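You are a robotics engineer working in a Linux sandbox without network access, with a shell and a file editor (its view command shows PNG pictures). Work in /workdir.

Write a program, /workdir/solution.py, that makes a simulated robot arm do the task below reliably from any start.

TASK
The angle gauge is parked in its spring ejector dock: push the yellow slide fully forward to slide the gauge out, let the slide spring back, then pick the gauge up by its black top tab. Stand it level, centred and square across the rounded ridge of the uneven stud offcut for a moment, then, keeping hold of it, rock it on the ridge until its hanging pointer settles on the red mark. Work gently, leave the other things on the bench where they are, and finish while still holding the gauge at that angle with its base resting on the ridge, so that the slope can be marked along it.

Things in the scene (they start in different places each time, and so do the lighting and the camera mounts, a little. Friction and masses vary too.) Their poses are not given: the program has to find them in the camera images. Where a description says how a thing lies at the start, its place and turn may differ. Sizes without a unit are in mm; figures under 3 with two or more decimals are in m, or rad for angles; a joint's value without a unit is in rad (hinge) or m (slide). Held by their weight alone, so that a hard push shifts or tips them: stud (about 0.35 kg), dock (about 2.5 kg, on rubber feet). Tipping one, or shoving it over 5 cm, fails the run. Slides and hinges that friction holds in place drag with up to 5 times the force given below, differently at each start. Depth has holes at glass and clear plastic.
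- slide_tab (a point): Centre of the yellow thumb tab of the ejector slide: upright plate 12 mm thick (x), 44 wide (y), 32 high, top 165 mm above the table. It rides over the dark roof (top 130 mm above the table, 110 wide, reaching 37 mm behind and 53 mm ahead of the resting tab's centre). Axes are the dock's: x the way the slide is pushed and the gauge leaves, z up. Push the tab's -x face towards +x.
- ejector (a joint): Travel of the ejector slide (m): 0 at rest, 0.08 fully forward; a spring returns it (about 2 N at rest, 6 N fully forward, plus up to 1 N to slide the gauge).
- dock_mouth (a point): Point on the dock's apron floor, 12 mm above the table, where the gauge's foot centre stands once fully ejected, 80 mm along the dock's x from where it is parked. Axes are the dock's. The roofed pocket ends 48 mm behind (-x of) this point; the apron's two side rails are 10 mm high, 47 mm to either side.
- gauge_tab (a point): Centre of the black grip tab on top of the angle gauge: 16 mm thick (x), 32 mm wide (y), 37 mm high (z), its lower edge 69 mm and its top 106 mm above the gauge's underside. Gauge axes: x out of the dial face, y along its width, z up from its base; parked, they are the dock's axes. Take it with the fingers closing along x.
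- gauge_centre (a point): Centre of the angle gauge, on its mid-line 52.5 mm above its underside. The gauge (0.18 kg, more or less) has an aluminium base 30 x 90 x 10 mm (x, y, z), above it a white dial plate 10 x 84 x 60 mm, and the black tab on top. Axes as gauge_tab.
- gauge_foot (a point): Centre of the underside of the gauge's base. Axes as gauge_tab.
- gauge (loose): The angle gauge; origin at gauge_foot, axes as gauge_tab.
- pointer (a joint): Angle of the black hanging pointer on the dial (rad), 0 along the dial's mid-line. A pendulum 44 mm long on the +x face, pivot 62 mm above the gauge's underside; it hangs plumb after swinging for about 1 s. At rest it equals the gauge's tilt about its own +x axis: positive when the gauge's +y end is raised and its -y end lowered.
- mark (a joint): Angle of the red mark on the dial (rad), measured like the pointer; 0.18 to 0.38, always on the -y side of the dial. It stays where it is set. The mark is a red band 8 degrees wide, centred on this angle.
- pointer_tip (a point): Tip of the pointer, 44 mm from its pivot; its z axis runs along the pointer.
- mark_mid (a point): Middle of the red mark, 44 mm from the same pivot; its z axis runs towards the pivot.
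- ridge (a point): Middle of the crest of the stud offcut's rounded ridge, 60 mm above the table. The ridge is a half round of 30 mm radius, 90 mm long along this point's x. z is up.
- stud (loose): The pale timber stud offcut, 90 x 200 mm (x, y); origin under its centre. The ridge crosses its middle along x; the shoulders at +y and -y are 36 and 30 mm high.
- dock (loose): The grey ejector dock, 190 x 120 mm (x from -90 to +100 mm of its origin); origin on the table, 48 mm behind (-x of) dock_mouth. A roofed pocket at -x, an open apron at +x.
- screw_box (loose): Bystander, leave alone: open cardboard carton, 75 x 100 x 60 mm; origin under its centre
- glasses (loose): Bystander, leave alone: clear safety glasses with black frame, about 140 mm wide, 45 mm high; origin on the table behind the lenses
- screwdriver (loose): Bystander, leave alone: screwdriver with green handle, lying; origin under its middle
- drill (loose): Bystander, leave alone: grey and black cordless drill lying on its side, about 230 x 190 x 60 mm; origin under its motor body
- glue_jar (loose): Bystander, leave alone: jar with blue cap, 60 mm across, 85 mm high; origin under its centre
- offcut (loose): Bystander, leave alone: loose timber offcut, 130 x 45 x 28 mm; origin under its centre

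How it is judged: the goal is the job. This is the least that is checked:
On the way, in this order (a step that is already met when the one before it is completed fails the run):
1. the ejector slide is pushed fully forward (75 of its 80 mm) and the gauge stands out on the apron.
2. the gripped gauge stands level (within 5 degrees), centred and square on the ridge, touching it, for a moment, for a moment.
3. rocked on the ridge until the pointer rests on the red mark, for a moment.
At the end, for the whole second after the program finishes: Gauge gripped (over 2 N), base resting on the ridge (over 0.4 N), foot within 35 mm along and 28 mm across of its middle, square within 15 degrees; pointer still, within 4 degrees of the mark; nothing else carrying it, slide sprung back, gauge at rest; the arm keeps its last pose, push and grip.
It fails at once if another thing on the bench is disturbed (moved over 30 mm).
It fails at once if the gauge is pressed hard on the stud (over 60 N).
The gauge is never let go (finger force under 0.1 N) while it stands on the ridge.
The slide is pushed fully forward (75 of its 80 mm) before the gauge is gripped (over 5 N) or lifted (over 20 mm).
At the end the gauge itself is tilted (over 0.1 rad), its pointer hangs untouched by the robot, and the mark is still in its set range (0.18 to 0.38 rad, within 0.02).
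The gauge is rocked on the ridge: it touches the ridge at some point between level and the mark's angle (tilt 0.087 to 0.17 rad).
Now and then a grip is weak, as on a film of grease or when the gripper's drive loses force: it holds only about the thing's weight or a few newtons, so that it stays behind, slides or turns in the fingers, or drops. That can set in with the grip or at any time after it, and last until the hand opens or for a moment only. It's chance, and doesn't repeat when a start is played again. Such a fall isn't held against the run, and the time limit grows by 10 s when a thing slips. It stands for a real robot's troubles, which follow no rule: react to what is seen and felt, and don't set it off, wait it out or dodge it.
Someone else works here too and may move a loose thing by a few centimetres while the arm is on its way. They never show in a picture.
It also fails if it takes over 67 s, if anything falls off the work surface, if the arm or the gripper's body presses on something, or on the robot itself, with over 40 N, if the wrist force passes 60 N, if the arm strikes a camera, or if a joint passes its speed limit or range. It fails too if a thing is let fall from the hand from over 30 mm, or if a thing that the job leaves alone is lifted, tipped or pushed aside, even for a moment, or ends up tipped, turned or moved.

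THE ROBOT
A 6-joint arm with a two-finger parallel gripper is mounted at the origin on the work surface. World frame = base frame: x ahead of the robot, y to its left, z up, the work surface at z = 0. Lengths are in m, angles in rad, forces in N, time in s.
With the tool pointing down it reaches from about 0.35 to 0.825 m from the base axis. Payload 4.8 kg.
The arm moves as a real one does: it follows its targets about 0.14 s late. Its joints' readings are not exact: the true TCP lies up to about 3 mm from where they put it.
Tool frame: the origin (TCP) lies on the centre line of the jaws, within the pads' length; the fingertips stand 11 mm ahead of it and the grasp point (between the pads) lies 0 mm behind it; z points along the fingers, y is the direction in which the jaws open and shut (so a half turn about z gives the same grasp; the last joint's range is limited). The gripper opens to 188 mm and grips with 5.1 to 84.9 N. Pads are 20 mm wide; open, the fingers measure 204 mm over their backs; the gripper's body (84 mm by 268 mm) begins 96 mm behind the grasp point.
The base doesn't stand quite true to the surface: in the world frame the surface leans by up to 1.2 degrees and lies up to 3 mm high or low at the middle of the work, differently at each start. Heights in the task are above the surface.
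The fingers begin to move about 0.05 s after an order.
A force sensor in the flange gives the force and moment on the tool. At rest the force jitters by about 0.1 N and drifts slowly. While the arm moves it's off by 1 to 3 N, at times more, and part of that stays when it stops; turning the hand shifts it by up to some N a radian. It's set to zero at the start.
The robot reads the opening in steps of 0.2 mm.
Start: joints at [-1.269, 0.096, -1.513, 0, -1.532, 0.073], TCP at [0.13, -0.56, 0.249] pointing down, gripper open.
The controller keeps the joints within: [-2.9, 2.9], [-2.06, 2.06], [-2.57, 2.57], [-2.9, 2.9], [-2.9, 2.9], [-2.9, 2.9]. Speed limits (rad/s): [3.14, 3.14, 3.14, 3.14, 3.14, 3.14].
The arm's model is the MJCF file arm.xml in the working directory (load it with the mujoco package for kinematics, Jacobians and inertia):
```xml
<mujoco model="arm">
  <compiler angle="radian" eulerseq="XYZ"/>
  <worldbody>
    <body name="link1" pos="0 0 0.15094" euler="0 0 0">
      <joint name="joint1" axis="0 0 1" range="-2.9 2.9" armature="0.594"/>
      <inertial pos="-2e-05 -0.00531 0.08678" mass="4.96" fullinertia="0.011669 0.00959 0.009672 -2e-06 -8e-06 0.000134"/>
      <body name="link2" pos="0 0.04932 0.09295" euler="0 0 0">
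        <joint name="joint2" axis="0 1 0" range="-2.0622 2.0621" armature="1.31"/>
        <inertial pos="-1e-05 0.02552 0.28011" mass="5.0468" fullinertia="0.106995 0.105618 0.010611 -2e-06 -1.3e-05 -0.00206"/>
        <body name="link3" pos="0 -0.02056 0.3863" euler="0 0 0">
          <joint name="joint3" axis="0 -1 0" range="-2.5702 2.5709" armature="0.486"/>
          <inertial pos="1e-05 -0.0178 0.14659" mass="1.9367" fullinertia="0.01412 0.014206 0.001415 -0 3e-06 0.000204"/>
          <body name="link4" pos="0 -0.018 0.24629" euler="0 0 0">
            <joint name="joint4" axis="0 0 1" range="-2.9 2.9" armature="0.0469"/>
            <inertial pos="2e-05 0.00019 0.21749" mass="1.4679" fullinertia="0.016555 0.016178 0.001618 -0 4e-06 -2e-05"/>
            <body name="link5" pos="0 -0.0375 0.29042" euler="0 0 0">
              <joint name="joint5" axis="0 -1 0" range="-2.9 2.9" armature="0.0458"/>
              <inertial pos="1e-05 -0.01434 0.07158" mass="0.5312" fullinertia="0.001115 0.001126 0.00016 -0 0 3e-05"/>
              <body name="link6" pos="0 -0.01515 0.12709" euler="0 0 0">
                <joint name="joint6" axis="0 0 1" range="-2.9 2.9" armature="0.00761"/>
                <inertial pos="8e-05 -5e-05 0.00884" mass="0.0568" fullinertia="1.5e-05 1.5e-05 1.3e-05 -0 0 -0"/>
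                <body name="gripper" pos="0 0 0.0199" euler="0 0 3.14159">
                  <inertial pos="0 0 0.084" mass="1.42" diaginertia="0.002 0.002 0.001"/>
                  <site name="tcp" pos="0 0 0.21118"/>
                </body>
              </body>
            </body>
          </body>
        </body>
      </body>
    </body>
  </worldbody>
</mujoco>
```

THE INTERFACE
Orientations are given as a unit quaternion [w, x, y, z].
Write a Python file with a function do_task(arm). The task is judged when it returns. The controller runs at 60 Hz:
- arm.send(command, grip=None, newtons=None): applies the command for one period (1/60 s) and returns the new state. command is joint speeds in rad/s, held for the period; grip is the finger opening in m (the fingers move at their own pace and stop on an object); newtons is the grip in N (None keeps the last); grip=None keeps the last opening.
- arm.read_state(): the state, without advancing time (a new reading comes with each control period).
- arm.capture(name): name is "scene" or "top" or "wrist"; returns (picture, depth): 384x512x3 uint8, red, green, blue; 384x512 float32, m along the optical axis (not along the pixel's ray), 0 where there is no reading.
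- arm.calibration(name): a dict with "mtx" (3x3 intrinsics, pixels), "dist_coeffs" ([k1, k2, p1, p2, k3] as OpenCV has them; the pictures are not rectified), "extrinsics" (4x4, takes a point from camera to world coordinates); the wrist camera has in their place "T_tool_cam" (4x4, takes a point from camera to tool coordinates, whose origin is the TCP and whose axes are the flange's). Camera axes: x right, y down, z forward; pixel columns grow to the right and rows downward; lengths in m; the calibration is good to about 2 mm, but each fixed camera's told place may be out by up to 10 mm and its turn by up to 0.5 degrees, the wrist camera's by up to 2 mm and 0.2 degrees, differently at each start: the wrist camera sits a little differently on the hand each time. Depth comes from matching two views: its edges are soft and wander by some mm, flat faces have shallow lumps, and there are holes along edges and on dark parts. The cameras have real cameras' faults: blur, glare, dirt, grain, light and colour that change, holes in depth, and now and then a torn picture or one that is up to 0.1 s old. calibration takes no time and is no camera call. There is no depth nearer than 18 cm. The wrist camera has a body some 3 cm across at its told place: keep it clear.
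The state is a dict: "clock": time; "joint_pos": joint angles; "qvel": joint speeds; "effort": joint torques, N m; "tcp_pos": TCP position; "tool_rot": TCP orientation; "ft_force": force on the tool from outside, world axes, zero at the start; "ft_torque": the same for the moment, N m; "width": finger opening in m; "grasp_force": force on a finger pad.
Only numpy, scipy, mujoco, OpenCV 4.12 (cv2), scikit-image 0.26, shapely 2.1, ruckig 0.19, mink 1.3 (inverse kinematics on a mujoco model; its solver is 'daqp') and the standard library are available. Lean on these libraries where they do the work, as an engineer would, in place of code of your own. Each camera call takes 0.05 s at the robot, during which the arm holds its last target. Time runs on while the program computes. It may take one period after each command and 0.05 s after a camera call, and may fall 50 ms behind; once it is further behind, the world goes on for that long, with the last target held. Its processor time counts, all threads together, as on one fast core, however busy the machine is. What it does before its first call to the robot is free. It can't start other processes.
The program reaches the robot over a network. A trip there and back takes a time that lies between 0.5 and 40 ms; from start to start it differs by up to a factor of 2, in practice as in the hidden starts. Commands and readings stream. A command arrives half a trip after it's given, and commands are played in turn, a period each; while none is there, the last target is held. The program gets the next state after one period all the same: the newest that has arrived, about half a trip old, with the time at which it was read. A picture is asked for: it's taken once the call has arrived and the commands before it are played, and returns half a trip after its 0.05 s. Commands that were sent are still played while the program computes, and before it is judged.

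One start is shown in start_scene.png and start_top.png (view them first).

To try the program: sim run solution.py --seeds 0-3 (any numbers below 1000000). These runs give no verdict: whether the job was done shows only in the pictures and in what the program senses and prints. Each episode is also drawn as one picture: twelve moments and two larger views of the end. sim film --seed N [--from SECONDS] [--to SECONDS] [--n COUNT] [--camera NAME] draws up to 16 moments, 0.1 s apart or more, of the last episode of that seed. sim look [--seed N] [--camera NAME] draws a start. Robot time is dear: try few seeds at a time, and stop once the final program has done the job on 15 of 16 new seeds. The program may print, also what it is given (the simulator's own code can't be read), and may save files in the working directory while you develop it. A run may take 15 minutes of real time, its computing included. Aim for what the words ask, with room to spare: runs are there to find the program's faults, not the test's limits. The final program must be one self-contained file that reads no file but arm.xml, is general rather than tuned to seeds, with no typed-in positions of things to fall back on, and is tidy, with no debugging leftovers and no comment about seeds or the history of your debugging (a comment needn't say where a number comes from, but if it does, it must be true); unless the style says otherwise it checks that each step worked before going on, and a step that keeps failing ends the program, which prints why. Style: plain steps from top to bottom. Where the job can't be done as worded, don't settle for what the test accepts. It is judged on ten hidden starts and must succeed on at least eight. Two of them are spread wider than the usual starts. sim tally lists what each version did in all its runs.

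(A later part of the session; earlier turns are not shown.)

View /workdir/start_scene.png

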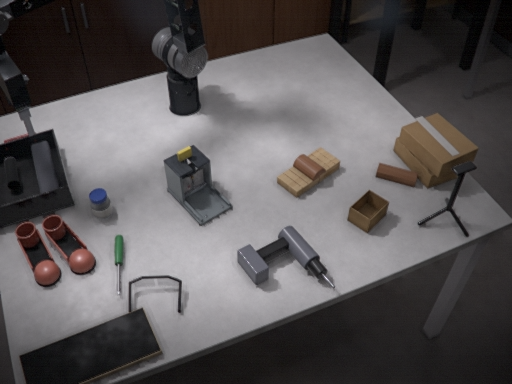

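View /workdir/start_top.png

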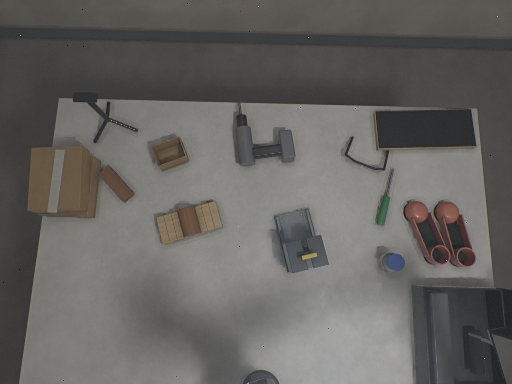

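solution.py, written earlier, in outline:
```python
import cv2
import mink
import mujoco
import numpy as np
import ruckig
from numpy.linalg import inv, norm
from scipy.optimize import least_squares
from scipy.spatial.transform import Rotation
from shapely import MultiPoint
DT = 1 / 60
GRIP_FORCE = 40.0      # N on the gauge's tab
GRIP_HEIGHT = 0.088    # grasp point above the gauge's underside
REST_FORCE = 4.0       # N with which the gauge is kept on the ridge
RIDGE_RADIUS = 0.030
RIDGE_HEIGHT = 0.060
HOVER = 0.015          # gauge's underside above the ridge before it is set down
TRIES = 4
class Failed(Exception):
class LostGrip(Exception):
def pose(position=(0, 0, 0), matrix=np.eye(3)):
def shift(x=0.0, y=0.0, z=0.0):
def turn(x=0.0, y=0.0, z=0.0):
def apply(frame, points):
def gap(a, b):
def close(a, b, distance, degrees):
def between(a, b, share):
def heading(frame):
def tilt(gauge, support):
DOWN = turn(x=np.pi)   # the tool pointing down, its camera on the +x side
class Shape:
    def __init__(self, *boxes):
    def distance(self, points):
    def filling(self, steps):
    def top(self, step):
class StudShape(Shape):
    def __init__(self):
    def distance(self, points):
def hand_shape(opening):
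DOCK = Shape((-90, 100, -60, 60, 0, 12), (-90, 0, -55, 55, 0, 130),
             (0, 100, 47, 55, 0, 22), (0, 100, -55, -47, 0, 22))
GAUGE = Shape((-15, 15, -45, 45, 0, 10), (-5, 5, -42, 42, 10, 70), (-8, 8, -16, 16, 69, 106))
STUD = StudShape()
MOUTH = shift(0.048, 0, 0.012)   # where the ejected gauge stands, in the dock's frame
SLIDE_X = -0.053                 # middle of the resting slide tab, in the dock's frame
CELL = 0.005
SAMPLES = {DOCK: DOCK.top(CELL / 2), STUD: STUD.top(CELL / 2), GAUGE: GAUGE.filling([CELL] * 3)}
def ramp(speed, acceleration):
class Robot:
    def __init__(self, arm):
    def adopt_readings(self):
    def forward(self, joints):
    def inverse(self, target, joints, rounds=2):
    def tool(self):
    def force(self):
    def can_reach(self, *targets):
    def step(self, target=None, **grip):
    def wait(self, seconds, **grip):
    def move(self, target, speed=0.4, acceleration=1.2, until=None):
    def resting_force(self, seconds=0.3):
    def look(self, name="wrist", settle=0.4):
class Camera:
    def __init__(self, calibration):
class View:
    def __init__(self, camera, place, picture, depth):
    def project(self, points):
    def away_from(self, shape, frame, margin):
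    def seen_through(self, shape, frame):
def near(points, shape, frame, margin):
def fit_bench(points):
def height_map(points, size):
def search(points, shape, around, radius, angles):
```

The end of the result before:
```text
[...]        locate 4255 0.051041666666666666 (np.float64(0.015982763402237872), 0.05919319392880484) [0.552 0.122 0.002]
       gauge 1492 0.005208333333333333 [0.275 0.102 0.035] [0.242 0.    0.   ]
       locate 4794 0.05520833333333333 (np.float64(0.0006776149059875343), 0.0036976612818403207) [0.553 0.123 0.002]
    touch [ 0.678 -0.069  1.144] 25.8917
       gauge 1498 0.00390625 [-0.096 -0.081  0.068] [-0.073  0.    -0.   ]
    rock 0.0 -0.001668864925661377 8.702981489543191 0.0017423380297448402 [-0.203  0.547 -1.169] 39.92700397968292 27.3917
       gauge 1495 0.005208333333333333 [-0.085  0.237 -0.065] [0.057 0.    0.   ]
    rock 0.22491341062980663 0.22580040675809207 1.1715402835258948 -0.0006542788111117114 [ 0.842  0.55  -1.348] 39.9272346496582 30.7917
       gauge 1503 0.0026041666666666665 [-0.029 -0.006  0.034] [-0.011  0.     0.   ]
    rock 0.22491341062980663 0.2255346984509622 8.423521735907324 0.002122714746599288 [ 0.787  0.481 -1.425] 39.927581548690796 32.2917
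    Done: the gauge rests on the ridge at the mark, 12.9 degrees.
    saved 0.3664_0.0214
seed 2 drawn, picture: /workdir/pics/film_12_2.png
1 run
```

```bash
cd /workdir; cat > v5.py <<'E'
import pickle,glob,sys,os,io,contextlib
from solution import *
def views(o):
    cam=Camera(o['cal']['wrist'])
    for n,im,d,st in o['caps']:
        if n!='wrist': continue
        T=pose(st['tcp_pos'],Rotation.from_quat(st['tool_rot'],scalar_first=True).as_matrix())
        v=View(cam,T@cam.mount,im,d); v.points=v.away_from(hand_shape(st['width']),T,.002); yield v,T,st
def dial(o,x=.006):
    for v,T,st in views(o):
        if abs(st['width']-.12)<.005 and T[2,2]>-.999:
            lean=np.arccos(-T[2,2]); lean=min((.5,.35,.2,.05),key=lambda a:abs(a-lean))
            g=T@inv(shift(.05,.0147,.11)@turn(y=lean)@DOWN)
            with contextlib.redirect_stdout(io.StringIO()): g=locate_gauge(v,g,'xyzZ',[(DOCK,g@inv(MOUTH))])
            if g is None: continue
            y,z=np.meshgrid(np.arange(-.045,.045,.0002),np.arange(.08,0,-.0002))
            px=v.project(apply(g,np.stack([np.full(y.shape,x),y,z],-1).reshape(-1,3)))[0].reshape(*y.shape,2)
            im=cv2.remap(v.picture,px,None,cv2.INTER_CUBIC)[...,::-1]
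            im=np.clip(im*(170/np.median(im)),0,255).astype(np.uint8).copy()
            for r in (44,): cv2.circle(im,(225,90),r*5,(0,255,0),1)
            cv2.circle(im,(225,90),2,(0,255,0),1)
            a=mark_angle(v,g)
            if a: cv2.line(im,(int(225-250*np.sin(a)),int(90+250*np.cos(a))),(int(225-300*np.sin(a)),int(90+300*np.cos(a))),(255,255,0))
            yield im
if __name__=='__main__':
    o=pickle.load(open(max(glob.glob('d/r_*.pkl'),key=os.path.getmtime),'rb'))
    cv2.imwrite('m.png',np.hstack(list(dial(o))))
    cfg=Robot.__new__(Robot)
    for c,s in o['log'][::5]:
        if s['clock']>24.5 or 8<s['clock']<10.5: print('%.2f'%s['clock'],(s['tcp_pos']*1000).round(2),s['ft_force'].round(1))
E
python v5.py
```

View /workdir/m.png

View /workdir/pics/film_12_2.png

```text
   mark 0.24941087 0.37720418 -0.0001283372317981986 -0.009911515797177818 0.03930448468354672 0.22421898710373941
   mark 0.23339769 0.38950634 -0.0001617180899392383 -0.010001921939668356 0.03921913031720234 0.2255484933035026
   mark 0.2325363 0.37429237 -0.0003366367244305758 -0.010014438279517151 0.03905540530559874 0.22176325125011773
8.06 [ 494.86 -236.62  147.98] [-6.5  4.2  5.1]
8.14 [ 495.51 -236.72  147.98] [-6.7  4.3  5.2]
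8.22 [ 496.18 -236.83  147.98] [-6.8  4.1  5.1]
8.31 [ 496.86 -236.94  147.98] [-6.7  4.5  5. ]
8.39 [ 497.55 -237.04  147.98] [-6.4  4.3  5.2]
8.47 [ 498.23 -237.15  147.98] [-6.2  4.1  5.5]
8.56 [ 498.92 -237.26  147.98] [-6.5  4.2  5.3]
8.64 [ 499.6  -237.37  147.98] [-6.5  3.8  5.5]
8.72 [ 500.29 -237.48  147.98] [-6.4  4.2  5.3]
8.81 [ 500.98 -237.59  147.98] [-6.4  3.8  5.8]
8.89 [ 501.52 -237.7   147.78] [-6.6  4.2  5.1]
8.97 [ 502.13 -237.83  147.69] [-6.4  4.2  5.1]
9.06 [ 502.82 -237.94  147.69] [-6.7  4.3  5.4]
9.14 [ 503.51 -238.05  147.69] [-6.7  4.2  5.3]
9.22 [ 504.2  -238.16  147.69] [-6.6  4.2  5. ]
9.31 [ 504.9  -238.27  147.68] [-6.8  4.4  5.5]
9.39 [ 505.47 -238.37  147.68] [-7.9  4.8  6.5]
9.47 [ 505.6  -238.45  147.66] [-11.6   6.5   9.3]
9.56 [ 505.6  -238.45  147.66] [-11.8   6.4   9.2]
9.64 [ 505.6  -238.45  147.66] [-11.7   6.5   9.5]
9.72 [ 505.6  -238.45  147.66] [-11.8   6.4   9.1]
9.81 [ 505.6  -238.45  147.66] [-11.8   6.6   9.2]
9.89 [ 505.6  -238.45  147.66] [-11.8   6.6   9.2]
9.97 [ 505.6  -238.46  147.66] [-11.6   6.3   9.3]
10.06 [ 505.6  -238.46  147.67] [-11.6   6.4   9.2]
10.14 [ 504.31 -238.12  147.62] [-4.   2.5  3.5]
10.22 [ 497.74 -237.11  147.5 ] [-3.5  2.9  2.8]
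10.31 [ 488.17 -235.59  147.5 ] [-2.8  2.5 -0. ]
10.39 [ 477.69 -233.96  147.51] [-3.4  2.9 -2.3]
10.47 [ 467.34 -232.34  147.58] [-3.2  2.7 -5.3]
24.56 [552.8  121.91 155.  ] [-3.2  1.4 -2.9]
24.64 [552.46 121.67 154.41] [-3.3  1.5 -2.7]
24.73 [552.23 121.56 154.1 ] [-3.4  1.6 -2.9]
24.81 [552.05 121.51 153.89] [-3.5  1.7 -2.9]
24.89 [551.93 121.5  153.76] [-3.2  1.4 -2.8]
24.98 [551.81 121.47 153.64] [-3.3  1.6 -2.6]
25.06 [551.68 121.44 153.31] [-3.4  1.6 -3. ]
25.14 [551.74 121.45 152.98] [-3.2  1.9 -2.9]
25.23 [551.74 121.44 152.31] [-3.3  1.9 -3.3]
25.31 [551.63 121.41 151.62] [-3.3  1.9 -3.6]
25.39 [551.65 121.41 151.11] [-3.5  1.9 -3.2]
25.48 [551.65 121.41 150.62] [-4.   1.7 -2.8]
25.56 [551.65 121.41 150.14] [-3.6  1.5 -2.7]
25.64 [551.65 121.41 149.66] [-3.6  1.8 -2.8]
25.73 [551.65 121.41 149.17] [-3.7  1.7 -3. ]
25.81 [551.66 121.41 148.67] [-3.5  1.8 -2.9]
25.89 [551.66 121.4  148.21] [-3.5  1.9 -1. ]
25.98 [551.69 121.4  148.2 ] [-3.5  1.5 -0.3]
26.06 [551.71 121.36 148.19] [-3.5  2.1  0.6]
26.14 [551.71 121.34 148.18] [-3.7  2.   1.5]
26.23 [551.69 121.4  148.17] [-3.7  2.   2.4]
26.31 [551.68 121.42 148.16] [-3.7  1.8  2.9]
26.39 [551.68 121.42 148.15] [-3.6  1.9  3.3]
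26.48 [551.67 121.42 148.15] [-3.5  1.8  3.7]
26.56 [551.67 121.42 148.15] [-3.7  1.9  3.9]
26.64 [551.67 121.42 148.15] [-3.4  1.9  4. ]
26.73 [551.67 121.41 148.15] [-3.9  1.8  3.9]
26.81 [551.67 121.41 148.15] [-3.9  1.9  4.2]
26.89 [551.67 121.41 148.14] [-3.6  1.9  4.2]
26.98 [551.69 121.41 148.12] [-3.9  1.9  5.9]
27.06 [551.69 121.41 148.12] [-3.7  2.   6.1]
27.14 [551.69 121.41 148.12] [-3.7  2.   5.9]
27.23 [551.69 121.41 148.12] [-3.5  1.9  6. ]
27.31 [551.69 121.41 148.12] [-3.7  2.   6.2]
27.44 [551.69 121.4  148.12] [-3.8  1.9  5.9]
27.52 [551.69 121.41 148.12] [-3.7  1.7  6. ]
27.61 [551.69 121.4  148.12] [-3.7  2.   6.1]
27.69 [551.69 121.41 148.12] [-3.7  2.1  6.1]
27.77 [551.69 121.3  148.11] [-3.3  1.6  7. ]
27.86 [551.78 120.9  148.09] [-3.4  1.4  7.1]
27.94 [552.   120.28 148.08] [-3.5  1.7  6.6]
28.02 [552.28 119.47 148.07] [-3.1  1.6  6.1]
28.11 [552.59 118.52 148.03] [-3.4  1.5  5.9]
28.19 [552.94 117.51 148.  ] [-3.3  1.4  5.3]
28.27 [553.27 116.52 147.95] [-3.5  0.9  4.4]
28.36 [553.56 115.45 147.93] [-2.4  1.1  0.9]
28.44 [553.16 114.52 147.93] [-2.9  2.  -2. ]
28.52 [552.98 113.39 147.97] [-3.5  1.8 -3.3]
28.61 [553.7  112.12 148.55] [-3.3  2.1 -3.4]
28.69 [554.52 110.91 149.11] [-3.   1.7 -3.1]
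28.77 [555.14 109.75 149.36] [-3.6  2.1 -3. ]
28.86 [555.65 108.66 149.42] [-3.3  2.2 -2.9]
28.94 [556.09 107.61 149.35] [-3.7  2.2 -3.1]
29.02 [556.49 106.58 149.17] [-3.7  1.8 -3.3]
29.11 [556.86 105.58 148.93] [-3.3  1.5 -3.1]
29.19 [557.17 104.68 148.66] [-3.5  1.3 -2.7]
29.27 [557.42 103.98 148.4 ] [-3.6  1.5 -3.3]
29.36 [557.61 103.46 148.18] [-3.6  1.9 -3. ]
29.44 [557.73 103.11 147.97] [-3.7  1.7 -2.4]
29.52 [557.79 102.94 147.77] [-3.8  1.7 -2.7]
29.61 [557.81 102.92 147.62] [-3.8  1.7 -2.7]
29.69 [557.79 102.97 147.52] [-3.8  1.8 -2.8]
29.77 [557.78 102.99 147.46] [-3.9  1.8 -2.9]
29.86 [557.77 103.   147.4 ] [-3.8  1.6 -2.9]
29.94 [557.76 102.98 147.34] [-3.9  1.7 -2.8]
30.02 [557.75 102.97 147.27] [-4.   1.4 -2.8]
30.11 [557.75 102.96 147.22] [-3.9  1.6 -2.8]
30.19 [557.73 102.95 147.15] [-3.9  1.6 -2.8]
30.27 [557.86 102.96 147.07] [-3.9  1.5 -2.8]
30.36 [558.22 102.98 147.01] [-3.9  1.6 -2.7]
30.44 [558.43 102.99 146.94] [-3.8  1.5 -2.7]
30.52 [558.6  103.   146.87] [-4.1  1.7 -3. ]
30.61 [558.75 103.02 146.8 ] [-3.8  1.7 -2.9]
30.69 [558.88 103.03 146.73] [-3.9  1.6 -2.9]
30.82 [558.77 102.98 146.4 ] [-3.3  1.4 -0.2]
30.91 [558.75 102.96 146.37] [-3.3  1.   1.2]
30.99 [558.76 102.95 146.34] [-3.2  0.8  2.7]
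31.07 [558.75 102.94 146.32] [-3.1  0.8  4.4]
31.16 [558.73 102.93 146.31] [-2.9  0.9  5.5]
31.24 [558.72 102.92 146.3 ] [-2.8  0.7  6.1]
31.32 [558.72 102.93 146.31] [-2.7  0.7  5.9]
31.41 [558.72 102.92 146.3 ] [-2.9  0.8  5.9]
31.49 [558.72 102.92 146.3 ] [-2.9  0.7  5.9]
31.57 [558.72 102.92 146.3 ] [-2.8  0.6  5.8]
31.66 [558.72 102.92 146.3 ] [-2.8  0.7  6.1]
31.74 [558.72 102.92 146.3 ] [-2.7  0.8  6. ]
31.82 [558.72 102.93 146.3 ] [-2.8  0.8  5.9]
31.91 [558.73 102.93 146.3 ] [-2.9  0.9  5.8]
31.99 [558.72 102.93 146.3 ] [-2.7  0.7  5.8]
32.08 [558.72 102.93 146.3 ] [-2.7  0.8  5.9]
32.16 [558.73 102.92 146.3 ] [-2.7  0.9  5.9]
32.24 [558.72 102.92 146.3 ] [-2.8  0.7  5.8]
```

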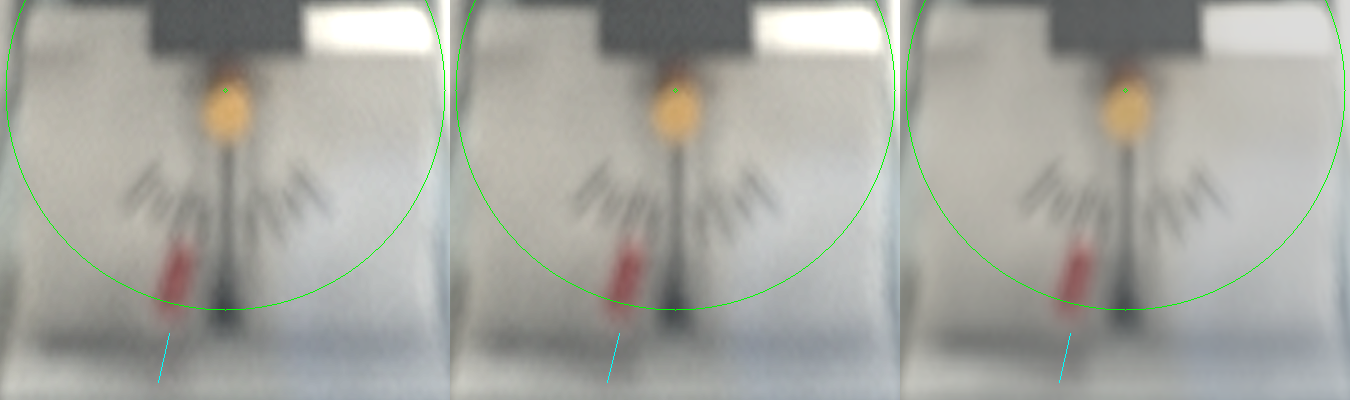

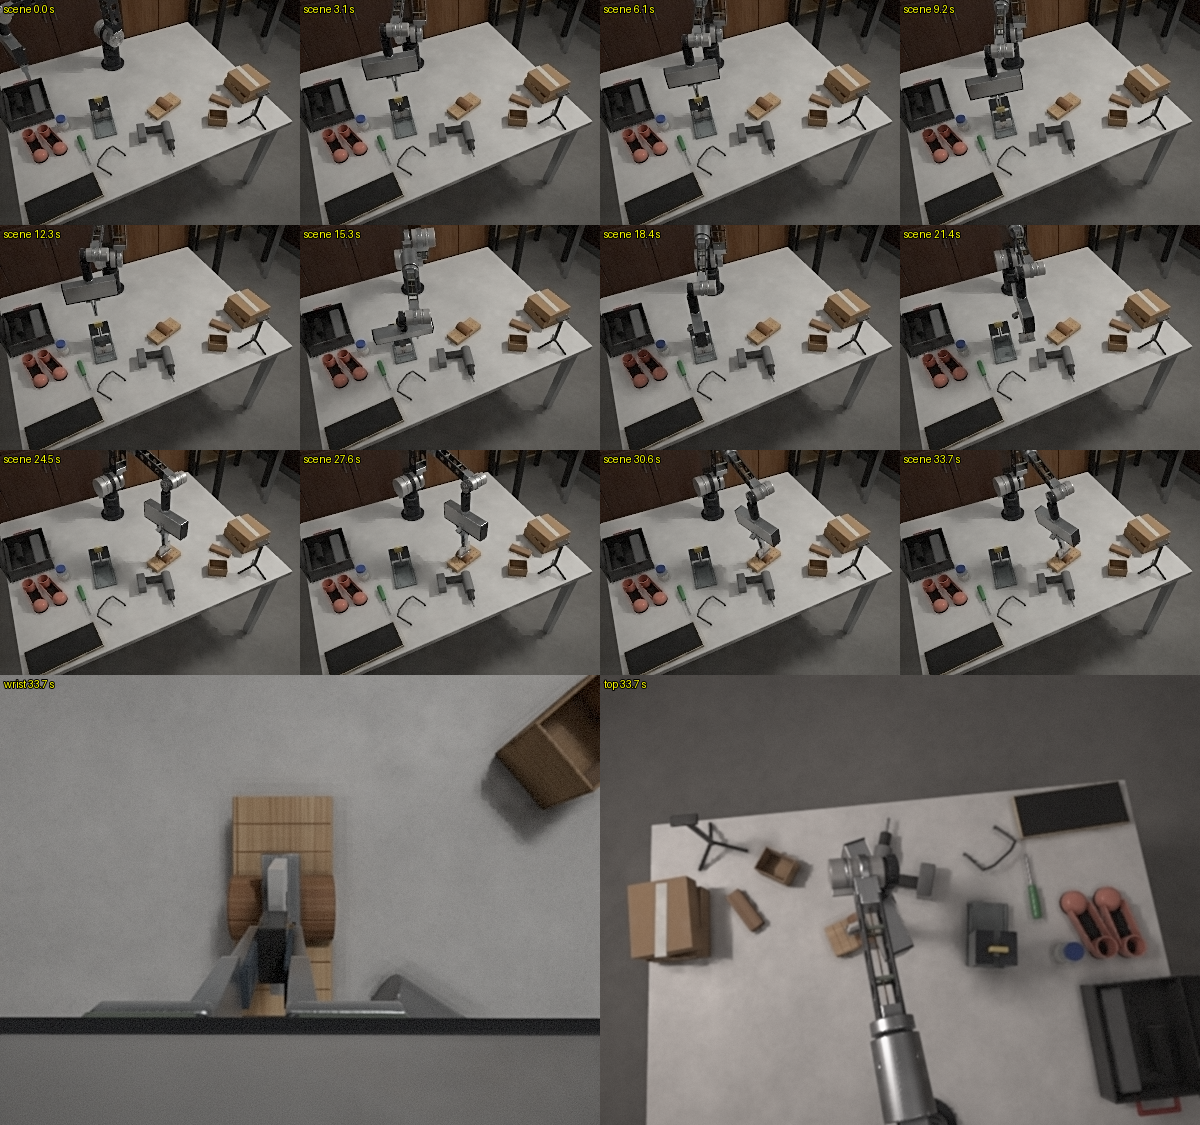

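```bash
cd /workdir; python -c "import matplotlib; print(matplotlib.__version__)"; cat > v6.py <<'E'
import pickle,glob,sys,os
from solution import *
np.set_printoptions(precision=2,suppress=True,linewidth=200)
o=pickle.load(open(max(glob.glob('d/r_*.pkl'),key=os.path.getmtime),'rb'))
q=np.cumsum([l[0] for l in o['log']],0)/60+[-1.269, 0.096, -1.513, 0, -1.532, 0.073]
m=mujoco.MjModel.from_xml_path('arm.xml'); d=mujoco.MjData(m)
t0,t1=map(float,sys.argv[1:3])
for i in range(0,len(q),int(sys.argv[3])):
    s=o['log'][i][1]
    if t0<s['clock']<t1:
        d.qpos[:]=q[i]; mujoco.mj_forward(m,d); pc=d.site_xpos[0].copy()
        d.qpos[:]=s['joint_pos']; mujoco.mj_forward(m,d)
        print('%.2f'%s['clock'],'e',(q[i]-s['joint_pos'])*1000,'tau',s['effort']-d.qfrc_bias,'dp',(pc-s['tcp_pos'])*1000,'z%.2f'%(s['tcp_pos'][2]*1000),s['ft_force'].round(1))
E
python v6.py 24 32.5 5; python v6.py 8.5 10.5 5
```

```text
24.14 e [-1.03  0.2  -1.14 -0.34  2.    0.9 ] tau [-0.18 10.63  6.39  0.83  0.77 -0.14] dp [ 0.32 -0.64 -0.69] z163.69 [-3.2  1.9 -2.8]
24.23 e [-0.54  1.92 -5.41 -2.06  7.07  3.73] tau [ 0.74 11.18  2.47  0.6   0.81  0.04] dp [ 0.14 -1.03 -3.82] z163.66 [-3.6  2.6 -2.5]
24.31 e [ 1.25  2.32 -9.63 -3.39  9.84  5.16] tau [ 2.69  9.98 -5.54 -0.01  0.8   0.13] dp [-0.92 -0.78 -6.2 ] z162.71 [-3.8  1.2 -3.5]
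24.39 e [  2.23   2.2  -10.43  -4.48   7.47   4.45] tau [ 4.99 10.94 -5.76 -0.87  0.69  0.14] dp [-2.12 -0.95 -6.51] z160.55 [-3.2  1.3 -2.5]
24.48 e [ 1.74  0.29 -5.61 -3.96  1.48  2.1 ] tau [ 3.78  9.26 -4.37 -1.23  0.69  0.15] dp [-1.85 -0.96 -2.93] z156.80 [-3.2  1.8 -3.3]
24.56 e [ 1.27 -0.42 -2.83 -2.4   0.44  0.92] tau [ 4.02  9.79 -4.63 -1.11  0.79  0.15] dp [-1.   -0.42 -1.14] z155.00 [-3.2  1.4 -2.9]
24.64 e [ 0.94 -0.47 -1.67 -1.49  0.05  0.47] tau [ 3.96 10.05 -4.91 -1.11  0.74  0.15] dp [-0.65 -0.18 -0.54] z154.41 [-3.3  1.5 -2.7]
24.73 e [ 0.68 -0.47 -1.04 -0.97 -0.05  0.3 ] tau [ 3.98  9.88 -4.95 -1.11  0.76  0.13] dp [-0.43 -0.08 -0.24] z154.10 [-3.4  1.6 -2.9]
24.81 e [ 0.47 -0.47 -0.61 -0.65 -0.05  0.22] tau [ 3.97  9.77 -4.97 -1.11  0.73  0.13] dp [-0.24 -0.03 -0.03] z153.89 [-3.5  1.7 -2.9]
24.89 e [ 0.31 -0.38 -0.54 -0.44  0.24  0.18] tau [ 3.97  9.7  -4.97 -1.09  0.68  0.15] dp [-0.12 -0.02 -0.05] z153.76 [-3.2  1.4 -2.8]
24.98 e [ 0.2  -0.08 -0.92 -0.28  1.16  0.16] tau [ 3.99 10.26 -5.06 -1.08  0.83  0.12] dp [-0.01  0.01 -0.42] z153.64 [-3.3  1.6 -2.6]
25.06 e [ 0.14  0.19 -0.96 -0.2   1.67  0.13] tau [ 3.96 11.28 -4.94 -1.12  0.79  0.14] dp [ 0.13  0.05 -0.6 ] z153.31 [-3.4  1.6 -3. ]
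25.14 e [ 0.1   0.48 -0.96 -0.13  1.59  0.12] tau [ 3.95 12.59 -5.   -1.1   0.76  0.15] dp [ 0.07  0.03 -0.77] z152.98 [-3.2  1.9 -2.9]
25.23 e [ 0.08  0.16 -0.97 -0.07  1.54  0.11] tau [ 3.97 10.05 -4.95 -1.1   0.73  0.15] dp [ 0.07  0.04 -0.59] z152.31 [-3.3  1.9 -3.3]
25.31 e [ 0.08 -0.05 -0.84 -0.07  1.63  0.1 ] tau [ 3.98 10.13 -4.95 -1.11  0.77  0.14] dp [ 0.18  0.07 -0.4 ] z151.62 [-3.3  1.9 -3.6]
25.39 e [ 0.08 -0.09 -0.86 -0.07  1.59  0.1 ] tau [ 3.94 10.19 -4.99 -1.11  0.76  0.14] dp [ 0.16  0.07 -0.4 ] z151.11 [-3.5  1.9 -3.2]
25.48 e [ 0.08 -0.07 -0.87 -0.07  1.6   0.1 ] tau [ 3.94 10.21 -4.97 -1.13  0.77  0.15] dp [ 0.16  0.07 -0.41] z150.62 [-4.   1.7 -2.8]
25.56 e [ 0.08 -0.05 -0.87 -0.06  1.59  0.09] tau [ 3.94 10.21 -4.97 -1.14  0.75  0.15] dp [ 0.15  0.07 -0.43] z150.14 [-3.6  1.5 -2.7]
25.64 e [ 0.08 -0.01 -0.87 -0.06  1.6   0.08] tau [ 3.93 10.22 -4.98 -1.13  0.77  0.15] dp [ 0.15  0.07 -0.44] z149.66 [-3.6  1.8 -2.8]
25.73 e [ 0.08  0.01 -0.86 -0.06  1.59  0.07] tau [ 3.9  10.19 -4.98 -1.14  0.77  0.14] dp [ 0.15  0.07 -0.45] z149.17 [-3.7  1.7 -3. ]
25.81 e [ 0.08  0.02 -0.86 -0.06  1.59  0.07] tau [ 3.91 10.23 -4.97 -1.16  0.75  0.13] dp [ 0.15  0.07 -0.46] z148.67 [-3.5  1.8 -2.9]
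25.89 e [ 0.08  0.04 -0.9  -0.03  1.65  0.06] tau [ 3.91 10.24 -5.09 -1.17  0.79  0.12] dp [ 0.14  0.08 -0.49] z148.21 [-3.5  1.9 -1. ]
25.98 e [ 0.21  0.11 -1.01 -0.15  1.71  0.24] tau [ 3.93 11.43 -6.04 -1.17  0.8   0.12] dp [ 0.1   0.1  -0.58] z148.20 [-3.5  1.5 -0.3]
26.06 e [ 0.57  0.11 -1.11 -0.5   1.79  0.74] tau [ 4.48 11.91 -6.52 -1.08  0.82  0.17] dp [ 0.08  0.17 -0.62] z148.19 [-3.5  2.1  0.6]
26.14 e [ 0.54  0.16 -1.04 -0.36  1.73  0.43] tau [ 3.92 12.39 -6.98 -1.12  0.81  0.14] dp [ 0.07  0.21 -0.61] z148.18 [-3.7  2.   1.5]
26.23 e [ 0.13  0.19 -0.9   0.1   1.61  0.21] tau [ 3.81 12.98 -7.3  -1.06  0.78  0.13] dp [ 0.1   0.14 -0.58] z148.17 [-3.7  2.   2.4]
26.31 e [-0.    0.19 -0.76  0.27  1.44  0.12] tau [ 3.78 13.6  -7.57 -0.99  0.79  0.16] dp [ 0.1   0.13 -0.52] z148.16 [-3.7  1.8  2.9]
26.39 e [-0.03  0.17 -0.61  0.3   1.25  0.1 ] tau [ 3.75 14.14 -7.78 -0.97  0.79  0.14] dp [ 0.1   0.12 -0.43] z148.15 [-3.6  1.9  3.3]
26.48 e [-0.04  0.14 -0.45  0.32  1.04  0.1 ] tau [ 3.68 14.66 -7.97 -0.94  0.81  0.14] dp [ 0.11  0.12 -0.33] z148.15 [-3.5  1.8  3.7]
26.56 e [-0.04  0.09 -0.3   0.32  0.82  0.1 ] tau [ 3.61 15.11 -8.07 -0.88  0.8   0.13] dp [ 0.11  0.12 -0.22] z148.15 [-3.7  1.9  3.9]
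26.64 e [-0.04  0.03 -0.14  0.32  0.59  0.09] tau [ 3.53 15.51 -8.13 -0.83  0.8   0.13] dp [ 0.11  0.12 -0.1 ] z148.15 [-3.4  1.9  4. ]
26.73 e [-0.05 -0.05  0.01  0.32  0.38  0.09] tau [ 3.43 15.78 -8.11 -0.79  0.81  0.14] dp [0.11 0.12 0.02] z148.15 [-3.9  1.8  3.9]
26.81 e [-0.04 -0.12  0.16  0.32  0.15  0.09] tau [ 3.35 16.   -7.98 -0.75  0.77  0.15] dp [0.11 0.12 0.13] z148.15 [-3.9  1.9  4.2]
26.89 e [-0.05 -0.19  0.31  0.32 -0.07  0.09] tau [ 3.27 14.95 -7.77 -0.7   0.7   0.14] dp [0.11 0.12 0.26] z148.14 [-3.6  1.9  4.2]
26.98 e [-0.07 -0.54  0.3   0.38 -0.2   0.09] tau [ 3.18 14.62 -7.56 -0.67  0.61  0.15] dp [0.09 0.12 0.44] z148.12 [-3.9  1.9  5.9]
27.06 e [-0.08 -0.68  0.55  0.38 -0.56  0.08] tau [ 3.19 14.4  -7.15 -0.65  0.47  0.15] dp [0.09 0.12 0.65] z148.12 [-3.7  2.   6.1]
27.14 e [-0.08 -0.8   0.8   0.37 -0.94  0.08] tau [ 3.16 14.01 -6.75 -0.67  0.33  0.13] dp [0.09 0.12 0.85] z148.12 [-3.7  2.   5.9]
27.23 e [-0.08 -0.92  1.06  0.37 -1.32  0.07] tau [ 3.17 13.61 -6.34 -0.66  0.18  0.14] dp [0.09 0.12 1.05] z148.12 [-3.5  1.9  6. ]
27.31 e [-0.08 -1.04  1.31  0.37 -1.69  0.07] tau [ 3.18 13.19 -5.9  -0.66  0.04  0.14] dp [0.09 0.11 1.26] z148.12 [-3.7  2.   6.2]
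27.44 e [-0.12 -1.16  1.58  0.43 -2.08  0.02] tau [ 3.15 12.76 -5.37 -0.66 -0.18  0.13] dp [0.09 0.11 1.46] z148.12 [-3.8  1.9  5.9]
27.52 e [-0.85 -1.17  2.05  1.35 -2.59 -0.91] tau [ 2.71 12.52 -4.94 -0.6  -0.29  0.12] dp [0.11 0.03 1.66] z148.12 [-3.7  1.7  6. ]
27.61 e [-3.08 -0.94  2.94  4.26 -3.36 -3.81] tau [ 0.22 12.75 -4.01 -0.18 -0.5  -0.04] dp [ 0.19 -0.2   1.86] z148.12 [-3.7  2.   6.1]
27.69 e [-6.97 -0.44  4.31  9.31 -4.47 -8.21] tau [-5.24 13.82 -2.32  0.95 -0.82 -0.14] dp [ 0.32 -0.61  2.06] z148.12 [-3.7  2.1  6.1]
27.77 e [-10.92   0.43   6.07  14.22  -5.93 -12.58] tau [-4.74 15.82  0.16  1.25 -0.85 -0.16] dp [ 0.51 -1.08  2.28] z148.11 [-3.3  1.6  7. ]
27.86 e [-13.95   1.41   7.86  18.01  -7.58 -15.78] tau [-4.64 15.64  0.74  1.35 -0.85 -0.16] dp [ 0.67 -1.43  2.53] z148.09 [-3.4  1.4  7.1]
27.94 e [-16.59   1.85   8.93  21.35  -8.72 -18.88] tau [-4.51 15.23  0.88  1.36 -0.86 -0.16] dp [ 0.75 -1.72  2.76] z148.08 [-3.5  1.7  6.6]
28.02 e [-18.45   2.3    9.8   23.7   -9.74 -21.17] tau [-4.39 14.95  1.26  1.35 -0.84 -0.16] dp [ 0.81 -1.92  2.96] z148.07 [-3.1  1.6  6.1]
28.11 e [-19.19   2.6   10.32  24.6  -10.52 -22.1 ] tau [-4.27 14.69  1.51  1.3  -0.85 -0.18] dp [ 0.84 -2.    3.14] z148.03 [-3.4  1.5  5.9]
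28.19 e [-19.37   2.81  10.65  24.79 -11.17 -22.31] tau [-4.22 14.47  1.78  1.26 -0.84 -0.15] dp [ 0.83 -2.02  3.29] z148.00 [-3.3  1.4  5.3]
28.27 e [-19.32   2.96  10.87  24.54 -11.69 -21.95] tau [-4.3  14.11  2.42  1.3  -0.83 -0.14] dp [ 0.84 -2.06  3.44] z147.95 [-3.5  0.9  4.4]
28.36 e [-18.37   2.83  10.49  23.05 -11.34 -20.73] tau [-4.05 12.34  3.97  1.29 -1.2  -0.13] dp [ 0.89 -2.02  3.46] z147.93 [-2.4  1.1  0.9]
28.44 e [-17.38   2.79   9.94  20.78  -8.96 -19.95] tau [-4.47 11.11  5.66  0.94 -0.95 -0.15] dp [ 1.63 -2.11  3.33] z147.93 [-2.9  2.  -2. ]
28.52 e [-16.58   2.94   9.35  19.54  -6.83 -19.38] tau [-4.65 10.09  7.01  0.82 -0.73 -0.15] dp [ 2.15 -2.    3.03] z147.97 [-3.5  1.8 -3.3]
28.61 e [-15.77   3.48   8.1   19.2   -6.11 -18.93] tau [-4.52 10.44  6.6   0.85 -0.81 -0.15] dp [ 1.78 -1.75  2.16] z148.55 [-3.3  2.1 -3.4]
28.69 e [-15.13   4.08   6.96  18.99  -5.84 -18.57] tau [-4.57 10.54  6.54  0.85 -0.82 -0.14] dp [ 1.29 -1.56  1.32] z149.11 [-3.   1.7 -3.1]
28.77 e [-14.68   4.57   6.29  18.79  -5.68 -18.26] tau [-4.57 10.51  6.58  0.84 -0.81 -0.16] dp [ 1.02 -1.43  0.77] z149.36 [-3.6  2.1 -3. ]
28.86 e [-14.39   4.98   5.89  18.6   -5.67 -18.  ] tau [-4.58 10.51  6.6   0.83 -0.82 -0.14] dp [ 0.84 -1.35  0.42] z149.42 [-3.3  2.2 -2.9]
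28.94 e [-14.18   5.33   5.66  18.42  -5.69 -17.75] tau [-4.61 10.52  6.61  0.81 -0.82 -0.15] dp [ 0.74 -1.32  0.18] z149.35 [-3.7  2.2 -3.1]
29.02 e [-13.55   5.39   5.35  17.62  -5.57 -16.92] tau [-4.56 10.48  6.62  0.85 -0.83 -0.15] dp [ 0.66 -1.25  0.04] z149.17 [-3.7  1.8 -3.3]
29.11 e [-11.89   4.94   4.7   15.6   -4.99 -14.9 ] tau [-4.41 10.4   6.62  0.83 -0.85 -0.14] dp [ 0.57 -1.05 -0.02] z148.93 [-3.3  1.5 -3.1]
29.19 e [ -9.68   4.14   3.85  12.86  -4.12 -12.22] tau [-4.32 10.31  6.62  0.84 -0.83 -0.14] dp [ 0.47 -0.8  -0.03] z148.66 [-3.5  1.3 -2.7]
29.27 e [-7.36  3.18  2.94  9.88 -3.12 -9.36] tau [-4.27 10.3   6.61  0.81 -0.85 -0.14] dp [ 0.38 -0.57 -0.  ] z148.40 [-3.6  1.5 -3.3]
29.36 e [-5.03  2.17  1.97  6.87 -2.   -6.48] tau [-4.28 10.29  6.62  0.84 -0.85 -0.15] dp [ 0.29 -0.34 -0.01] z148.18 [-3.6  1.9 -3. ]
29.44 e [-2.74  1.11  1.02  3.91 -0.88 -3.64] tau [-4.28 10.27  6.62  0.84 -0.86 -0.15] dp [ 0.21 -0.13  0.01] z147.97 [-3.7  1.7 -2.4]
29.52 e [-0.95  0.25  0.28  1.55  0.01 -1.41] tau [-4.33 10.28  6.62  0.84 -0.83 -0.15] dp [0.16 0.03 0.04] z147.77 [-3.8  1.7 -2.7]
29.61 e [-0.21 -0.1  -0.06  0.45  0.43 -0.39] tau [-4.48 10.39  6.59  0.85 -0.84 -0.14] dp [0.14 0.05 0.04] z147.62 [-3.8  1.7 -2.7]
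29.69 e [-0.06 -0.19 -0.25  0.09  0.72 -0.07] tau [-4.57 10.43  6.28  0.82 -0.75 -0.14] dp [ 0.16  0.01 -0.03] z147.52 [-3.8  1.8 -2.8]
29.77 e [-0.03 -0.21 -0.45 -0.    1.02  0.01] tau [-4.57 10.47  5.84  0.81 -0.6  -0.14] dp [ 0.17 -0.01 -0.13] z147.46 [-3.9  1.8 -2.9]
29.86 e [-0.03 -0.21 -0.65 -0.01  1.31  0.03] tau [-4.57 10.47  5.32  0.82 -0.42 -0.15] dp [ 0.19 -0.02 -0.23] z147.40 [-3.8  1.6 -2.9]
29.94 e [ 0.   -0.22 -0.84 -0.    1.61  0.02] tau [-4.58 10.48  4.69  0.83 -0.17 -0.15] dp [ 0.19 -0.   -0.33] z147.34 [-3.9  1.7 -2.8]
30.02 e [ 0.03 -0.23 -1.04  0.    1.9   0.02] tau [-4.57 10.46  3.92  0.83  0.1  -0.13] dp [ 0.2   0.01 -0.43] z147.27 [-4.   1.4 -2.8]
30.11 e [ 0.06 -0.23 -1.24  0.01  2.19  0.01] tau [-4.58 10.48  3.06  0.82  0.41 -0.15] dp [ 0.21  0.03 -0.54] z147.22 [-3.9  1.6 -2.8]
30.19 e [ 0.08 -0.24 -1.43  0.01  2.49  0.01] tau [-4.58 10.46  2.11  0.82  0.77 -0.14] dp [ 0.22  0.04 -0.63] z147.15 [-3.9  1.6 -2.8]
30.27 e [ 0.08 -0.24 -1.6   0.01  2.36  0.01] tau [-4.59 10.51  1.05  0.81  0.78 -0.13] dp [ 0.09  0.03 -0.72] z147.07 [-3.9  1.5 -2.8]
30.36 e [ 0.09 -0.24 -1.83  0.03  1.66  0.01] tau [-4.6  10.49 -0.17  0.83  0.77 -0.15] dp [-0.26  0.01 -0.82] z147.01 [-3.9  1.6 -2.7]
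30.44 e [ 0.1  -0.25 -2.02  0.04  1.33  0.01] tau [-4.58 10.49 -1.45  0.84  0.78 -0.15] dp [-0.48  0.   -0.9 ] z146.94 [-3.8  1.5 -2.7]
30.52 e [ 0.1  -0.24 -2.21  0.06  1.11 -0.  ] tau [-4.59 10.48 -2.85  0.86  0.76 -0.15] dp [-0.64 -0.01 -1.  ] z146.87 [-4.1  1.7 -3. ]
30.61 e [ 0.1  -0.23 -2.42  0.06  0.98 -0.  ] tau [-4.6  10.49 -4.37  0.84  0.76 -0.16] dp [-0.79 -0.02 -1.11] z146.80 [-3.8  1.7 -2.9]
30.69 e [ 0.1  -0.24 -2.61  0.07  0.86 -0.  ] tau [-4.58 10.45 -5.47  0.87  0.77 -0.15] dp [-0.93 -0.03 -1.2 ] z146.73 [-3.9  1.6 -2.9]
30.82 e [ 0.14 -0.09 -2.06  0.12  0.5   0.01] tau [-4.56 11.17 -6.3   0.89  0.73 -0.14] dp [-0.82  0.03 -1.  ] z146.40 [-3.3  1.4 -0.2]
30.91 e [ 0.48 -0.09 -2.04 -0.28  0.55  0.39] tau [-4.34 11.51 -6.91  0.9   0.76 -0.15] dp [-0.81  0.07 -1.  ] z146.37 [-3.3  1.   1.2]
30.99 e [ 0.82 -0.17 -1.98 -0.7   0.47  0.8 ] tau [-3.51 11.38 -7.67  0.76  0.78 -0.1 ] dp [-0.82  0.12 -0.93] z146.34 [-3.2  0.8  2.7]
31.07 e [ 0.85 -0.15 -1.73 -0.73  0.16  0.85] tau [-2.99 11.42 -8.38  0.59  0.76 -0.  ] dp [-0.82  0.13 -0.81] z146.32 [-3.1  0.8  4.4]
31.16 e [ 0.86 -0.18 -1.45 -0.74 -0.17  0.92] tau [-2.7  11.56 -8.9   0.46  0.71  0.04] dp [-0.8   0.14 -0.65] z146.31 [-2.9  0.9  5.5]
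31.24 e [ 0.87 -0.27 -1.17 -0.75 -0.54  1.  ] tau [-2.55 11.4  -9.1   0.39  0.61  0.08] dp [-0.79  0.14 -0.45] z146.30 [-2.8  0.7  6.1]
31.32 e [ 0.86 -0.4  -0.93 -0.77 -0.9   1.08] tau [-2.58 10.98 -8.72  0.39  0.47  0.12] dp [-0.79  0.14 -0.25] z146.31 [-2.7  0.7  5.9]
31.41 e [ 0.86 -0.53 -0.69 -0.79 -1.26  1.16] tau [-2.59 10.59 -8.32  0.36  0.33  0.15] dp [-0.79  0.14 -0.05] z146.30 [-2.9  0.8  5.9]
31.49 e [ 0.85 -0.66 -0.45 -0.8  -1.61  1.24] tau [-2.6  10.16 -7.89  0.38  0.19  0.15] dp [-0.79  0.13  0.15] z146.30 [-2.9  0.7  5.9]
31.57 e [ 0.85 -0.79 -0.21 -0.82 -1.97  1.32] tau [-2.6   9.72 -7.52  0.37  0.05  0.13] dp [-0.79  0.13  0.35] z146.30 [-2.8  0.6  5.8]
31.66 e [ 0.85 -0.91  0.02 -0.83 -2.32  1.41] tau [-2.61  9.32 -7.12  0.36 -0.12  0.17] dp [-0.79  0.13  0.54] z146.30 [-2.8  0.7  6.1]
31.74 e [ 0.84 -1.03  0.27 -0.85 -2.69  1.26] tau [-2.61  8.9  -6.73  0.35 -0.23  0.15] dp [-0.79  0.13  0.74] z146.30 [-2.7  0.8  6. ]
31.82 e [ 0.83 -1.16  0.5  -0.86 -3.04  1.27] tau [-2.6   8.52 -6.32  0.36 -0.4   0.14] dp [-0.79  0.12  0.94] z146.30 [-2.8  0.8  5.9]
31.91 e [ 0.83 -1.29  0.73 -0.88 -3.4   1.27] tau [-2.63  8.08 -5.94  0.33 -0.53  0.14] dp [-0.8   0.12  1.13] z146.30 [-2.9  0.9  5.8]
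31.99 e [ 0.82 -1.41  0.97 -0.89 -3.74  1.27] tau [-2.63  7.69 -5.53  0.34 -0.68  0.14] dp [-0.79  0.12  1.33] z146.30 [-2.7  0.7  5.8]
32.08 e [ 0.82 -1.54  1.21 -0.91 -4.1   1.28] tau [-2.65  7.3  -5.13  0.33 -0.82  0.16] dp [-0.8   0.11  1.53] z146.30 [-2.7  0.8  5.9]
32.16 e [ 0.81 -1.66  1.44 -0.92 -4.45  1.28] tau [-2.64  6.88 -4.74  0.33 -0.97  0.16] dp [-0.8   0.11  1.73] z146.30 [-2.7  0.9  5.9]
32.24 e [ 0.81 -1.78  1.68 -0.93 -4.81  1.29] tau [-2.64  6.47 -4.32  0.31 -1.11  0.14] dp [-0.8   0.11  1.92] z146.30 [-2.8  0.7  5.8]
8.56 e [1.38 1.99 2.04 0.75 2.06 0.47] tau [ 4.41 14.18  5.01  0.41  2.9   0.13] dp [ 1.84  0.38 -0.08] z147.98 [-6.5  4.2  5.3]
8.64 e [1.38 2.02 2.01 0.75 2.03 0.47] tau [ 4.39 14.27  4.96  0.41  2.9   0.15] dp [ 1.81  0.39 -0.11] z147.98 [-6.5  3.8  5.5]
8.72 e [1.37 2.03 1.98 0.75 1.99 0.48] tau [ 4.37 14.29  4.91  0.4   2.88  0.15] dp [ 1.78  0.39 -0.13] z147.98 [-6.4  4.2  5.3]
8.81 e [1.35 2.05 1.95 0.75 1.96 0.48] tau [ 4.36 14.36  4.88  0.41  2.84  0.15] dp [ 1.75  0.4  -0.16] z147.98 [-6.4  3.8  5.8]
8.89 e [1.43 1.95 2.17 0.79 1.9  0.45] tau [ 4.5  13.88  5.42  0.41  2.83  0.15] dp [1.86 0.41 0.01] z147.78 [-6.6  4.2  5.1]
8.97 e [1.52 1.92 2.26 0.76 1.87 0.47] tau [ 4.4  14.02  5.3   0.39  2.81  0.15] dp [1.91 0.44 0.07] z147.69 [-6.4  4.2  5.1]
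9.06 e [1.51 1.93 2.23 0.76 1.82 0.48] tau [ 4.4  14.12  5.2   0.4   2.79  0.14] dp [1.88 0.45 0.05] z147.69 [-6.7  4.3  5.4]
9.14 e [1.51 1.95 2.2  0.75 1.77 0.48] tau [ 4.39 14.17  5.18  0.4   2.77  0.15] dp [1.85 0.46 0.02] z147.69 [-6.7  4.2  5.3]
9.22 e [1.5  1.97 2.18 0.75 1.73 0.48] tau [ 4.39 14.26  5.14  0.42  2.73  0.14] dp [ 1.82  0.46 -0.  ] z147.69 [-6.6  4.2  5. ]
9.31 e [1.48 1.98 2.15 0.74 1.68 0.48] tau [ 4.35 14.3   5.09  0.42  2.71  0.15] dp [ 1.78  0.47 -0.03] z147.68 [-6.8  4.4  5.5]
9.39 e [1.48 2.01 2.14 0.82 1.92 0.5 ] tau [ 4.36 14.39  5.11  0.41  2.69  0.17] dp [ 1.86  0.46 -0.05] z147.68 [-7.9  4.8  6.5]
9.47 e [1.47 0.12 0.13 0.77 2.99 1.7 ] tau [ 4.49 15.37  5.66  0.4   2.68  0.15] dp [ 1.49  0.59 -0.04] z147.66 [-11.6   6.5   9.3]
9.56 e [ 1.24 -1.64 -1.75  0.77  3.4   1.51] tau [ 4.15 12.27  4.24  0.42  2.83  0.15] dp [ 0.88  0.68 -0.04] z147.66 [-11.8   6.4   9.2]
9.64 e [ 1.25 -1.65 -1.76  0.76  3.41  1.51] tau [ 3.99 10.04  2.94  0.42  2.87  0.1 ] dp [ 0.88  0.68 -0.04] z147.66 [-11.7   6.5   9.5]
9.72 e [ 1.24 -1.65 -1.75  0.76  3.41  1.51] tau [4.01 9.98 2.74 0.41 2.86 0.12] dp [ 0.88  0.68 -0.03] z147.66 [-11.8   6.4   9.1]
9.81 e [ 1.24 -1.65 -1.76  0.76  3.41  1.51] tau [ 4.03 10.    2.71  0.4   2.87  0.1 ] dp [ 0.88  0.68 -0.04] z147.66 [-11.8   6.6   9.2]
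9.89 e [ 1.23 -1.72 -1.83  0.76  3.41  1.5 ] tau [ 4.03 10.02  2.73  0.42  2.87  0.11] dp [ 0.85  0.69 -0.04] z147.66 [-11.8   6.6   9.2]
9.97 e [ 0.75 -4.78 -5.01  0.77  3.52  1.01] tau [3.81 7.72 1.69 0.41 2.86 0.1 ] dp [-0.37  0.88  0.01] z147.66 [-11.6   6.3   9.3]
10.06 e [ -1.13 -16.57 -17.18   0.76   3.85  -0.87] tau [ 1.88 -7.48 -6.41  0.44  2.93 -0.  ] dp [-5.11  1.61  0.21] z147.67 [-11.6   6.4   9.2]
10.14 e [ -4.41 -31.92 -32.46   0.99   1.2   -5.76] tau [ -2.89 -11.43  -7.15   0.4    2.34  -0.16] dp [-12.2    2.58   0.6 ] z147.62 [-4.   2.5  3.5]
10.22 e [ -5.66 -40.66 -40.1    0.64   0.39  -7.06] tau [ -4.03 -11.33  -6.52   0.46   2.37  -0.14] dp [-15.44   3.09   1.13] z147.50 [-3.5  2.9  2.8]
10.31 e [ -6.1  -42.25 -40.22   0.67  -0.56  -7.22] tau [ -4.04 -11.33  -5.3    0.57   2.18  -0.15] dp [-15.75   3.1    1.53] z147.50 [-2.8  2.5 -0. ]
10.39 e [ -6.   -41.64 -38.07   0.52  -1.54  -7.21] tau [ -4.02 -12.38  -3.99   0.66   1.98  -0.15] dp [-15.14   3.     1.93] z147.51 [-3.4  2.9 -2.3]
10.47 e [ -5.92 -40.85 -35.88   0.34  -2.94  -7.22] tau [ -4.03 -13.87  -2.85   0.71   1.5   -0.14] dp [-14.66   2.92   2.27] z147.58 [-3.2  2.7 -5.3]
Traceback (most recent call last):
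  File "<string>", line 1, in <module>
    import matplotlib; print(matplotlib.__version__)
    ^^^^^^^^^^^^^^^^^
ModuleNotFoundError: No module named 'matplotlib'
```

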